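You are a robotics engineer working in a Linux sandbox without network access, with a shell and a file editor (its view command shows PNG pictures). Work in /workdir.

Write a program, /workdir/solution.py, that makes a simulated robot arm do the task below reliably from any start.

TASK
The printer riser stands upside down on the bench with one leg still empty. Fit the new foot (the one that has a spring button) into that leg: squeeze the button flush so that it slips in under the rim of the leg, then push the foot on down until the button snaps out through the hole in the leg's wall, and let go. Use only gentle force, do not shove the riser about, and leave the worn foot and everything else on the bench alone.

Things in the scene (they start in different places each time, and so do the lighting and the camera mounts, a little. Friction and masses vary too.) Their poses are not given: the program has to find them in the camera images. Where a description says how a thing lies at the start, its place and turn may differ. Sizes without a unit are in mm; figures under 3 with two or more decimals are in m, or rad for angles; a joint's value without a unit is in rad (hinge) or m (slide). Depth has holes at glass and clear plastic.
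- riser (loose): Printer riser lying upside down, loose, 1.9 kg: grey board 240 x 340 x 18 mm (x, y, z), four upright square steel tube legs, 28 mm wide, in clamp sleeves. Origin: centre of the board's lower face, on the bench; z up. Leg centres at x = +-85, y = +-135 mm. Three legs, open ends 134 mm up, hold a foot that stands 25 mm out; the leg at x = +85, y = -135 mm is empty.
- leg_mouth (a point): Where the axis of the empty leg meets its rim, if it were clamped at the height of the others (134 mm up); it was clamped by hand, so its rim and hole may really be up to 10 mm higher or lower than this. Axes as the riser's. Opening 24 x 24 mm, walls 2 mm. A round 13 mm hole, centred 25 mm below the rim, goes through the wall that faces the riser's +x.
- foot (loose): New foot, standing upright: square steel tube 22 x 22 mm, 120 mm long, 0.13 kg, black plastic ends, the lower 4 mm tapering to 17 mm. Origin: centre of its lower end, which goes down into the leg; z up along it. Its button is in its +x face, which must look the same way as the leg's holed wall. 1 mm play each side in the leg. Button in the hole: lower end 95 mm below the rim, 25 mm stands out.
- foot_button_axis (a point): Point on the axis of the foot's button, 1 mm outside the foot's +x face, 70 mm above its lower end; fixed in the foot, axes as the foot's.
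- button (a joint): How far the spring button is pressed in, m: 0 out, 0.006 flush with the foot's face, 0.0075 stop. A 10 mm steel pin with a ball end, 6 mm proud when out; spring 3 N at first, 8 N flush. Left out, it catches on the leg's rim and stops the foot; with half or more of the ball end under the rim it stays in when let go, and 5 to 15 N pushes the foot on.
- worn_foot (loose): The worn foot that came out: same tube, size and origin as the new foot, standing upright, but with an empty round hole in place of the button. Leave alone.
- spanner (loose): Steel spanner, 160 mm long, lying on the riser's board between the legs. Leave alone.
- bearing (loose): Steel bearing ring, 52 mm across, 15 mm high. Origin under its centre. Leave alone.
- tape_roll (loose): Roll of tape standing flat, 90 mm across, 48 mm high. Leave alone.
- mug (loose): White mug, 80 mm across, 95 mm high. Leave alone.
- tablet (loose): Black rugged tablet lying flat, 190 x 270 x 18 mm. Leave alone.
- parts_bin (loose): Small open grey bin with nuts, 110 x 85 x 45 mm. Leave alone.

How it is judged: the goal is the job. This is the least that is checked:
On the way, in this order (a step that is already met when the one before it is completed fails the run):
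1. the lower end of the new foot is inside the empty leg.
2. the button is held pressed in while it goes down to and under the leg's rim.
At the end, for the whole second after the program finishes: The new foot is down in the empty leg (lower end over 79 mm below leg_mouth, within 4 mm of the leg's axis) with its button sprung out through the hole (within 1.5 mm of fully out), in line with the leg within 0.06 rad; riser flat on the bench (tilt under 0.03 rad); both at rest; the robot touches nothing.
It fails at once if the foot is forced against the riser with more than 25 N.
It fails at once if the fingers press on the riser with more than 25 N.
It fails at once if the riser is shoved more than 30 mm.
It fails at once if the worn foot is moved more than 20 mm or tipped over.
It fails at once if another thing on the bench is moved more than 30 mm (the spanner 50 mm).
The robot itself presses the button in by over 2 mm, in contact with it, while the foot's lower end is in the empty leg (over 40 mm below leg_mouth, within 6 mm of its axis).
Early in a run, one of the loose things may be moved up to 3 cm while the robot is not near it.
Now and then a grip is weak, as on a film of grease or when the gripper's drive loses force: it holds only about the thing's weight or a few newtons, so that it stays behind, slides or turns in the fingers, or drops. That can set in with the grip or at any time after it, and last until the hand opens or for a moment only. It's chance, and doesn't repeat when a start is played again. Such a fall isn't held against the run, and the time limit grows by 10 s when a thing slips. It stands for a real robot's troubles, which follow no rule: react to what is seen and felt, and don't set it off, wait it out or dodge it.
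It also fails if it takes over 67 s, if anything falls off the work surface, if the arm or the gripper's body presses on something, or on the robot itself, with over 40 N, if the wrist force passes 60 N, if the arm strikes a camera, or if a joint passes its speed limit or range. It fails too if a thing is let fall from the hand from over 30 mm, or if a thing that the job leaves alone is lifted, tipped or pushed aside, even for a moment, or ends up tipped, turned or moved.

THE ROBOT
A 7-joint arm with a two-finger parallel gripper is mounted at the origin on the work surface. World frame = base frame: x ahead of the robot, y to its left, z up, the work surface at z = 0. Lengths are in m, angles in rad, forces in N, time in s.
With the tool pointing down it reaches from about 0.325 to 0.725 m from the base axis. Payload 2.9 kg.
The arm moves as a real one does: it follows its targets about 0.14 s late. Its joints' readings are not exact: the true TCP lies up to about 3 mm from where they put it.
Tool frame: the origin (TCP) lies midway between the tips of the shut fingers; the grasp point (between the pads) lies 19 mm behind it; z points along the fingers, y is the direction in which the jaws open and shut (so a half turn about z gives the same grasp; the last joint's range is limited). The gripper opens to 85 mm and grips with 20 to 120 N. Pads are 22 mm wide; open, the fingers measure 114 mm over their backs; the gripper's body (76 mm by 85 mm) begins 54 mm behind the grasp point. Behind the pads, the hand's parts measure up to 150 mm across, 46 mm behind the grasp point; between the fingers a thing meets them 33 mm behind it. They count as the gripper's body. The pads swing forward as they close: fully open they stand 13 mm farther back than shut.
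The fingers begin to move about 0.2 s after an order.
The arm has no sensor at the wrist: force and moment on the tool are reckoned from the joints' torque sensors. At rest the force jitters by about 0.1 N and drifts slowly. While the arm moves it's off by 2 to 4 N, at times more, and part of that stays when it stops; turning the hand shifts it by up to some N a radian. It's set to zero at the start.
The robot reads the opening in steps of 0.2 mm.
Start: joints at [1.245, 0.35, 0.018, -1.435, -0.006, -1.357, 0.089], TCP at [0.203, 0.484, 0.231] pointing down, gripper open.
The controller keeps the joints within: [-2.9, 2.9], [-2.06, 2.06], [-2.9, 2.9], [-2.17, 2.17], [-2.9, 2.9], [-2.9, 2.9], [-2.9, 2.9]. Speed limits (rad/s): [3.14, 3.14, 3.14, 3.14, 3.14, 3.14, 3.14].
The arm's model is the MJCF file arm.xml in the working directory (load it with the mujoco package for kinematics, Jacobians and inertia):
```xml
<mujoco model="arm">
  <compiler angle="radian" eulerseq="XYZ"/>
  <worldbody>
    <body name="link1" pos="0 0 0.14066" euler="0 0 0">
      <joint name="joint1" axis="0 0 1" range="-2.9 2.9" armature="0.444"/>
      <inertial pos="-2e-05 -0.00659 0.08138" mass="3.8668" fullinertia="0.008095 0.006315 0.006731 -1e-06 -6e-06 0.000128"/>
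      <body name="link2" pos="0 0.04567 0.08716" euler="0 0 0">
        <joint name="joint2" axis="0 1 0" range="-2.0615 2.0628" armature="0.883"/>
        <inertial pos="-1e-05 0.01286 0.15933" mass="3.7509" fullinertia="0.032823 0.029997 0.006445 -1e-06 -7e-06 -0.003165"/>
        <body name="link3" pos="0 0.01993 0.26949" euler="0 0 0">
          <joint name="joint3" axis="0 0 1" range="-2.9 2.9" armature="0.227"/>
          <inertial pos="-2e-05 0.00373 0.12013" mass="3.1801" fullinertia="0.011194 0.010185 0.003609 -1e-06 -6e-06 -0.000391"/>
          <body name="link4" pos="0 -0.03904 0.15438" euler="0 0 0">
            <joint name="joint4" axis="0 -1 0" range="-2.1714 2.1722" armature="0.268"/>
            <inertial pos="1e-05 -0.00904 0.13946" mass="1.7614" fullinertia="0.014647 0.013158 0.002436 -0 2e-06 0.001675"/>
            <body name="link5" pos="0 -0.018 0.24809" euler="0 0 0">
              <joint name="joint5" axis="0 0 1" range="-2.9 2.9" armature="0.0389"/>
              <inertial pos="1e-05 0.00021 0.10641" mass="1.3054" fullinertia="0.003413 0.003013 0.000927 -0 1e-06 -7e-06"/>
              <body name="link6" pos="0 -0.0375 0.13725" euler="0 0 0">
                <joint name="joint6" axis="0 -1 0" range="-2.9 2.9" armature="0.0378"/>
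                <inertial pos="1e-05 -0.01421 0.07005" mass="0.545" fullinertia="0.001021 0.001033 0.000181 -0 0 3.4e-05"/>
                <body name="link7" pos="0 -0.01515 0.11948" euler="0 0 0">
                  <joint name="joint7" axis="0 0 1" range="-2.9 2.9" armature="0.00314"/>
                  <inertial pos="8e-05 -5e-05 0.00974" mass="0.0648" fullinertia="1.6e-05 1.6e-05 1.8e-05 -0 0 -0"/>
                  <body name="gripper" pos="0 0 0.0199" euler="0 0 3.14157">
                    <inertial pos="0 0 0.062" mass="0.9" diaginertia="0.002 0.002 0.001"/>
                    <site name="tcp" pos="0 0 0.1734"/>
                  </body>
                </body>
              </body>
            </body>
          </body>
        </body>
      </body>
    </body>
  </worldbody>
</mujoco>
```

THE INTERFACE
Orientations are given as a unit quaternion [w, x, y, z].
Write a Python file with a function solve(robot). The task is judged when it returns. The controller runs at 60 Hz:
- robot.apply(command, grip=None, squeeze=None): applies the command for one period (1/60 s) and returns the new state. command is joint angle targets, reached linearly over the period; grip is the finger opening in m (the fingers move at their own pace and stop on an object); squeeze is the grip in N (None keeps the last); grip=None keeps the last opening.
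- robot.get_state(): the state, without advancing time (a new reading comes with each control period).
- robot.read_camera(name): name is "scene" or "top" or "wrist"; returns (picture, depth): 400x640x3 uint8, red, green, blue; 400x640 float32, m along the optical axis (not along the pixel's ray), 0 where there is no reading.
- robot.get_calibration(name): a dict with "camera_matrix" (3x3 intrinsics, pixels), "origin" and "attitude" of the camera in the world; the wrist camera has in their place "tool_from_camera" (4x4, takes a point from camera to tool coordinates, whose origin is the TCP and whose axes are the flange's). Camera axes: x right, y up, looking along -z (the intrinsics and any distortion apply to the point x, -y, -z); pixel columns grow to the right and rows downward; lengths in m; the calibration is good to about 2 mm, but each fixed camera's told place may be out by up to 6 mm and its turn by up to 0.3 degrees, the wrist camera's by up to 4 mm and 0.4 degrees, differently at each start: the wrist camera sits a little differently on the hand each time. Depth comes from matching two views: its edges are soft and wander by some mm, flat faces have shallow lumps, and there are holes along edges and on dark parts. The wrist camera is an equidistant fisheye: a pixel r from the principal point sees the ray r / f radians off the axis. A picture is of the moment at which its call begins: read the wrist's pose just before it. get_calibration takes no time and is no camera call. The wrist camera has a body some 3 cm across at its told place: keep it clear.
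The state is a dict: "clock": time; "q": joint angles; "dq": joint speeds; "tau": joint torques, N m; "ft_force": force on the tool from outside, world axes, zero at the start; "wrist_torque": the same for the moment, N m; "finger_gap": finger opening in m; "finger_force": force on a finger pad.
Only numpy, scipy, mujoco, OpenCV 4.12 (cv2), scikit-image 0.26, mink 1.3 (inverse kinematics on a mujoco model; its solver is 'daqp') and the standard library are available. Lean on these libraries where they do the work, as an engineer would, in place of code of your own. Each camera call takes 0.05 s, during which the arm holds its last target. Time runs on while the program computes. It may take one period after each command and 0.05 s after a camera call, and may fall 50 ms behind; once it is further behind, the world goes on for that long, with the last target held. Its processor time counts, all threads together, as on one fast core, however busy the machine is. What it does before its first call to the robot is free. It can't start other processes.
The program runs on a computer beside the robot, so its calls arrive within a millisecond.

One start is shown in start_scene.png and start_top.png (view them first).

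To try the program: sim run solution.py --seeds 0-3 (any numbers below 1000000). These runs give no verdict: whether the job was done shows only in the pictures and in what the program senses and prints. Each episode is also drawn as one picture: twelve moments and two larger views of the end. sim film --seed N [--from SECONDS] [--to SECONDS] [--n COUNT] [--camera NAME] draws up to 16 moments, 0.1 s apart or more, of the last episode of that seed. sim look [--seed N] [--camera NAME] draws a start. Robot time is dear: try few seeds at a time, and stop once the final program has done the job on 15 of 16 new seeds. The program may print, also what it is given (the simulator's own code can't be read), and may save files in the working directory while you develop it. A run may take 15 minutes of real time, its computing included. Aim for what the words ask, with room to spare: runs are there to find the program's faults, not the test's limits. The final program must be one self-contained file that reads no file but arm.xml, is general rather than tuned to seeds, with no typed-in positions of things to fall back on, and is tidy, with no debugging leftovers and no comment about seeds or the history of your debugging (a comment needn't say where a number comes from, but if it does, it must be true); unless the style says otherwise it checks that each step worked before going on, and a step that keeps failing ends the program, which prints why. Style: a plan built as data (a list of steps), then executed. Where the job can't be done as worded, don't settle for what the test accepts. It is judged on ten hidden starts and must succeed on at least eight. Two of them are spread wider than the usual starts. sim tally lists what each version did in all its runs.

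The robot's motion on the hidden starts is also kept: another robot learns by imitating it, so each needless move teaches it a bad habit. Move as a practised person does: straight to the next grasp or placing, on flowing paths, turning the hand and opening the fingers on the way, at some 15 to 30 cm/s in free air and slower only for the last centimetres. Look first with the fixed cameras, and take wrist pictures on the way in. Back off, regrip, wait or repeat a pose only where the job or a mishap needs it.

```bash
cd /workdir; ls -la; cat arm.xml | head -5; sim --help; nproc
```

View /workdir/start_scene.png

View /workdir/start_top.png

```text
total 768
drwxr-xr-x  3 agent agent   4096 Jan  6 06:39 .
drwxr-xr-x 23 root  root    4096 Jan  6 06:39 ..
-rw-r--r--  1 agent agent   2418 Jan  1  1970 arm.xml
drwxr-xr-x  2 agent agent   4096 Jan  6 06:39 pics
-rw-r--r--  1 agent agent 381320 Jan  1  1970 start_scene.png
-rw-r--r--  1 agent agent 381980 Jan  1  1970 start_top.png
<mujoco model="arm">
  <compiler angle="radian" eulerseq="XYZ"/>
  <worldbody>
    <body name="link1" pos="0 0 0.14066" euler="0 0 0">
      <joint name="joint1" axis="0 0 1" range="-2.9 2.9" armature="0.444"/>
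usage: sim [-h] {run,look,film,tally} ...

positional arguments:
  {run,look,film,tally}

options:
  -h, --help            show this help message and exit
4
```

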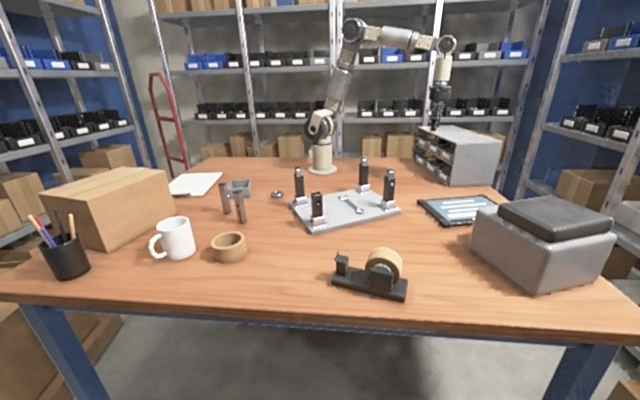

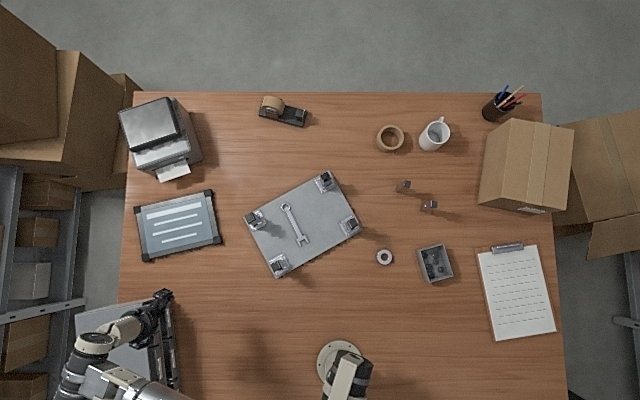

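```bash
cd /workdir; for c in run look film tally; do sim $c --help; done; ls pics; python -c "import sys;print(sys.version)"; pip list 2>/dev/null
```

```text
usage: sim run [-h] [--seeds SEEDS] [--film] program

positional arguments:
  program

options:
  -h, --help     show this help message and exit
  --seeds SEEDS
  --film
usage: sim look [-h] [--seed SEED] [--camera CAMERA]

options:
  -h, --help       show this help message and exit
  --seed SEED
  --camera CAMERA
usage: sim film [-h] [--seed SEED] [--from START] [--to STOP] [--n N]
                [--camera CAMERA]

options:
  -h, --help       show this help message and exit
  --seed SEED
  --from START
  --to STOP
  --n N
  --camera CAMERA
usage: sim tally [-h] [program]

positional arguments:
  program

options:
  -h, --help  show this help message and exit
3.13.15 (main, Aug  5 2026, 12:25:43) [GCC 15.3.0]
```

```bash
cd /workdir; mkdir -p dev data; cat > dev/grab.py <<'E'
import numpy as np, pickle, time, os
def solve(robot):
    d={'state':robot.get_state()}
    for c in ['top','scene','wrist']:
        d[c]=robot.read_camera(c); d[c+'_cal']=robot.get_calibration(c)
    n=len([f for f in os.listdir('/workdir/data') if f.startswith('start')])
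    pickle.dump(d,open(f'/workdir/data/start_{time.time():.3f}.pkl','wb'))
    print(d['state'],[d[c+'_cal'] for c in ['top','scene','wrist']])
E
time sim run dev/grab.py --seeds 0-0; ls data pics
```

```text
seed 0: ran (1.45 s)
  peaks (forces smoothed over 0.04 s; joint_speed as a share of its limit): {'wrist_N': 0.01, 'joint_speed': 0.0}
  printed:
    {'clock': 0.0, 'q': array([ 1.24182052,  0.34979446,  0.02230066, -1.43475738, -0.00615393,
           -1.35625657,  0.0905055 ]), 'dq': array([-0.00343659, -0.00232111, -0.00298515,  0.00081965,  0.00101533,
            0.0052984 ,  0.00075401]), 'tau': array([-3.54874111e-01, -3.52927424e+01, -1.12705295e+00,  1.72636132e+01,
           -2.07630281e+00, -1.03350211e-02,  9.93622253e-03]), 'ft_force': array([0., 0., 0.]), 'wrist_torque': array([-0.00209853, -0.00135741, -0.00315653]), 'finger_force': 0.0, 'finger_gap': 0.085338} [{'camera_matrix': array([[355.42379154,   0.        , 321.25310074],
           [  0.        , 355.42379154, 198.23088137],
           [  0.        ,   0.        ,   1.        ]]), 'origin': array([0.36379031, 0.04406977, 1.22828805]), 'attitude': array([-0.70206482, -0.05875158,  0.06043593,  0.7071073 ])}, {'camera_matrix': array([[273.43962639,   0.        , 321.31554849],
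           [  0.        , 273.43962639, 195.98694127],
           [  0.        ,   0.        ,   1.        ]]), 'origin': array([1.37362304, 0.16238175, 0.46584309]), 'attitude': array([0.55074867, 0.36227362, 0.4085598 , 0.63127856])}, {'camera_matrix': array([[309.70691629,   0.        , 326.17475156],
           [  0.        , 309.70691629, 202.97252254],
           [  0.        ,   0.        ,   1.        ]]), 'tool_from_camera': array([[-1.21637479e-03,  9.62228998e-01,  2.72238636e-01,
             6.96585975e-02],
           [ 9.99999255e-01,  1.19713068e-03,  2.36777651e-04,
             7.97864418e-03],
           [-9.80709029e-05,  2.72238722e-01, -9.62229738e-01,
            -1.41885800e-01],
           [ 0.00000000e+00,  0.00000000e+00,  0.00000000e+00,
             1.00000000e+00]])}]
1 run
data:
start_1799217611.360.pkl

pics:

real	0m8.933s
user	0m0.029s
sys	0m0.008s
```

```bash
cd /workdir; rm data/*; sim run dev/grab.py --seeds 0-11 | grep seed; ls data pics; cat > dev/ld.py <<'E'
import pickle,glob,numpy as np,cv2
def starts(): return [pickle.load(open(f,'rb')) for f in sorted(glob.glob('/workdir/data/start_*.pkl'))]
E
cd dev; python -c "
from ld import *
S=starts()
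ims=[s['top'][0][60:360,100:560,::-1] for s in S]
cv2.imwrite('../pics/a.png',np.vstack([np.hstack(ims[i*4:i*4+4]) for i in range(3)]))
for s in S: print(s['top_cal']['origin'],s['scene_cal']['origin'],s['wrist_cal']['tool_from_camera'][:3,3], s['state']['q'])
"
```

View /workdir/pics/a.png

```text
seed 0: ran (1.45 s)
seed 1: ran (1.45 s)
seed 2: ran (1.45 s)
seed 3: ran (1.45 s)
seed 4: ran (1.45 s)
seed 5: ran (1.45 s)
seed 6: ran (1.45 s)
seed 7: ran (1.45 s)
seed 8: ran (1.45 s)
seed 9: ran (1.45 s)
seed 10: ran (1.45 s)
seed 11: ran (1.45 s)
data:
start_1799217624.136.pkl
start_1799217630.177.pkl
start_1799217631.033.pkl
start_1799217631.470.pkl
start_1799217634.824.pkl
start_1799217639.949.pkl
start_1799217640.652.pkl
start_1799217642.264.pkl
start_1799217644.100.pkl
start_1799217647.579.pkl
start_1799217649.071.pkl
start_1799217649.825.pkl

pics:
[0.36379031 0.04406977 1.22828805] [1.37362304 0.16238175 0.46584309] [ 0.0696586   0.00797864 -0.1418858 ] [ 1.24182052  0.34979446  0.02230066 -1.43475738 -0.00615393 -1.35625657
  0.0905055 ]
[0.3707434  0.05479937 1.25556719] [1.39215519 0.15309794 0.45288724] [ 0.06965886  0.00797589 -0.14188633] [ 1.2418265   0.34979781  0.02229304 -1.43475828 -0.00614685 -1.35624735
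  0.09050117]
[0.35771369 0.07159763 1.25465685] [1.39293136 0.16853867 0.45161235] [ 0.06965716  0.00796969 -0.14188569] [ 1.24183072  0.3497986   0.02229739 -1.43475778 -0.00615743 -1.35624157
  0.0904998 ]
[0.34628429 0.05464232 1.24934745] [1.37641646 0.14096798 0.42746852] [ 0.0696589   0.00797584 -0.14188637] [ 1.24182487  0.34979845  0.02229459 -1.43476171 -0.0061527  -1.35624506
  0.0904969 ]
[0.34734036 0.04153942 1.25273631] [1.38972653 0.17818082 0.45252759] [ 0.06965924  0.00797675 -0.14188654] [ 1.24182589  0.34979863  0.02229616 -1.43475479 -0.00615179 -1.35624765
  0.09049173]
[0.35623758 0.06648542 1.24040917] [1.3799547  0.1501769  0.45171678] [ 0.06965708  0.00797138 -0.14188542] [ 1.24182683  0.34979402  0.02229503 -1.43476491 -0.00615097 -1.35625311
  0.09049042]
[0.3834042  0.04048761 1.24281806] [1.37528553 0.15658318 0.45838422] [ 0.06965916  0.00797613 -0.14188655] [ 1.24182013  0.3497933   0.02229487 -1.43476015 -0.00615888 -1.35624232
  0.09049794]
[0.34308058 0.04521524 1.2333637 ] [1.36787202 0.14520055 0.42680737] [ 0.06966075  0.00797506 -0.14188797] [ 1.24182172  0.34979878  0.02229394 -1.43476658 -0.00615176 -1.3562517
  0.09049771]
[0.37823716 0.06310622 1.24522298] [1.40692963 0.1615988  0.42648318] [ 0.06965805  0.00796922 -0.14188647] [ 1.24182514  0.34979579  0.02228712 -1.43475533 -0.00614878 -1.35624096
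  0.09050191]
[0.35665022 0.05394671 1.25403943] [1.38116853 0.16940994 0.43856039] [ 0.06965456  0.00797286 -0.14188319] [ 1.24183038  0.34979231  0.02230179 -1.43475002 -0.00615866 -1.35624446
  0.09049958]
[0.38309103 0.04492485 1.25963122] [1.37677997 0.16728782 0.44995842] [ 0.06965769  0.00797695 -0.14188525] [ 1.24182481  0.34980297  0.02229497 -1.43475513 -0.00615055 -1.35625096
  0.09049495]
[0.3532459  0.04649964 1.25990202] [1.36835958 0.17880067 0.4508768 ] [ 0.06965831  0.00796933 -0.14188667] [ 1.24183013  0.34979697  0.02228884 -1.43476928 -0.00615044 -1.35624141
  0.09049806]
```

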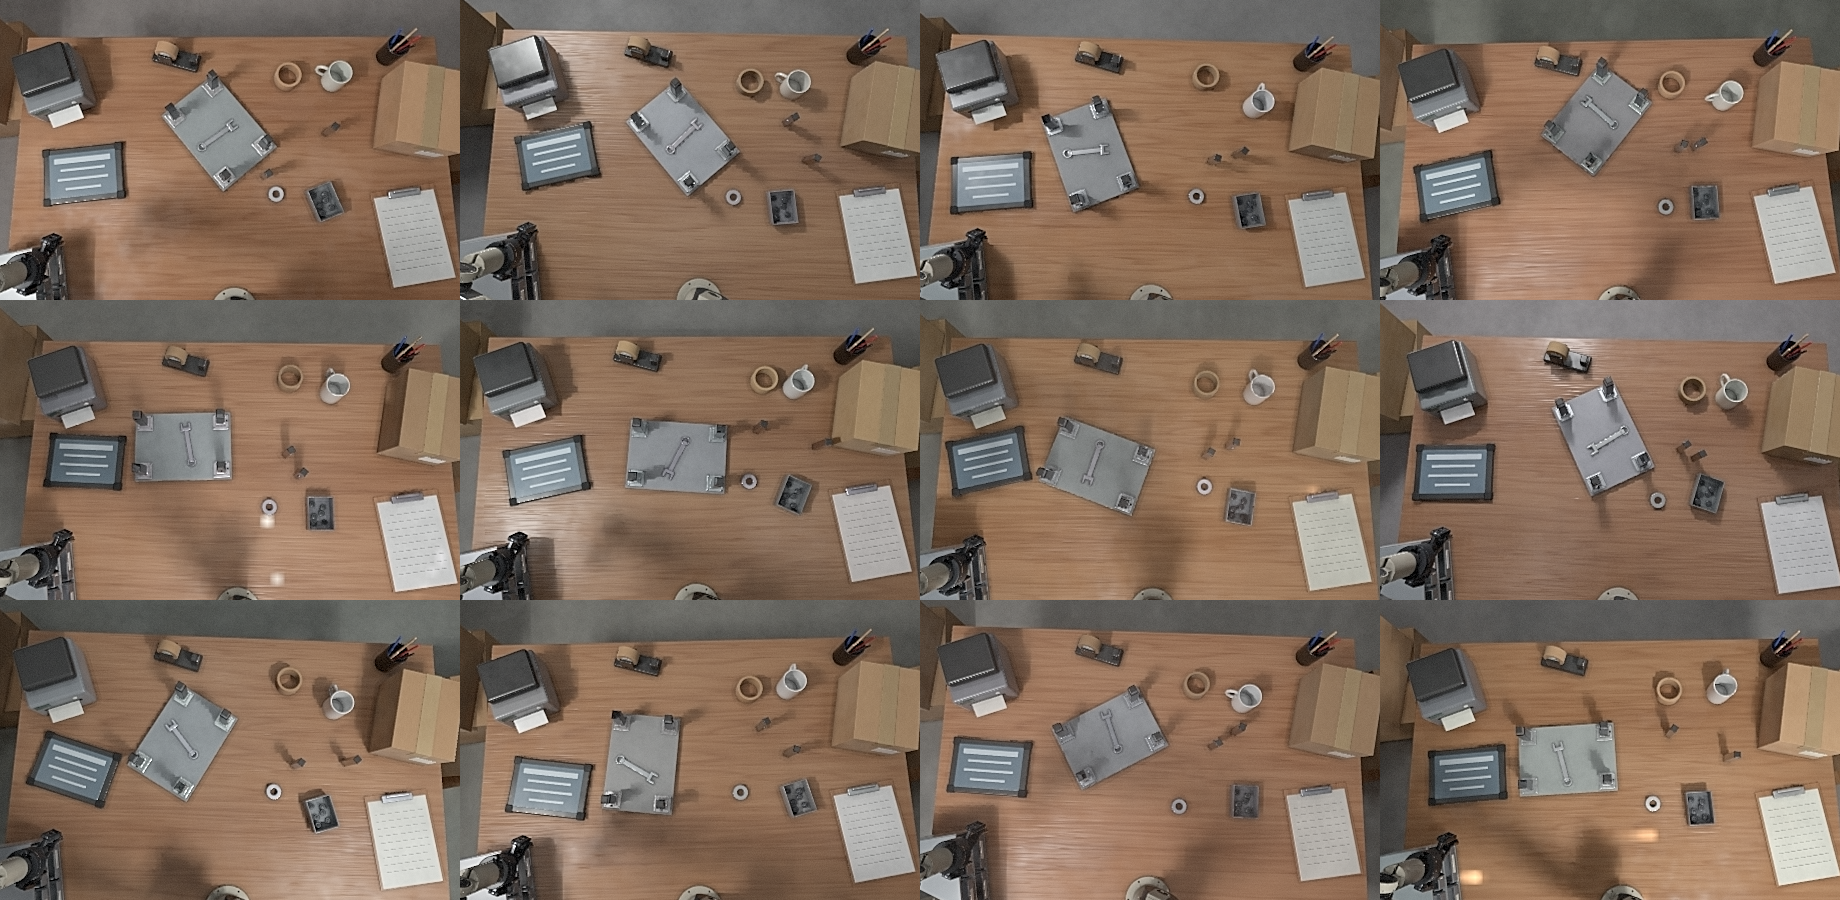

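```bash
cd /workdir/dev; cat >> ld.py <<'E'
from scipy.spatial.transform import Rotation as Rot
def camT(c):
    T=np.eye(4); q=c['attitude']; T[:3,:3]=Rot.from_quat([*q[1:],q[0]]).as_matrix(); T[:3,3]=c['origin']; return T
def cloud(depth,c):
    K=c['camera_matrix']; v,u=np.mgrid[:400,:640]
    P=np.stack([(u-K[0,2])/K[0,0]*depth,-(v-K[1,2])/K[1,1]*depth,-depth],-1)
    T=camT(c); return P@T[:3,:3].T+T[:3,3]
def hm(z,ok,lo=-0.01,hi=0.17):
    im=cv2.applyColorMap(np.clip((z-lo)/(hi-lo)*255,0,255).astype(np.uint8),cv2.COLORMAP_TURBO); im[~ok]=0; return im
def up(im,k): return cv2.resize(im,None,fx=k,fy=k,interpolation=cv2.INTER_NEAREST)
E
python -c "
from ld import *
S=starts()
rows=[]
for i in (0,4):
  s=S[i]
  P=cloud(s['top'][1],s['top_cal']); Q=cloud(s['scene'][1],s['scene_cal'])
  a=np.s_[120:270,220:460]; b=np.s_[120:270,180:420]
  rows.append(np.hstack([up(s['top'][0][a][...,::-1],4),up(hm(P[...,2],s['top'][1]>0)[a],4)]))
  rows.append(np.hstack([up(s['scene'][0][b][...,::-1],4),up(hm(Q[...,2],s['scene'][1]>0)[b],4)]))
cv2.imwrite('../pics/a.png',np.vstack(rows[:2]));cv2.imwrite('../pics/b.png',np.vstack(rows[2:]))
s=S[0]
cv2.imwrite('../pics/c.png',np.hstack([s['wrist'][0][...,::-1],hm(s['wrist'][1],s['wrist'][1]>0,0,0.5)]))
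"
```

View /workdir/pics/a.png

View /workdir/pics/b.png

View /workdir/pics/c.png

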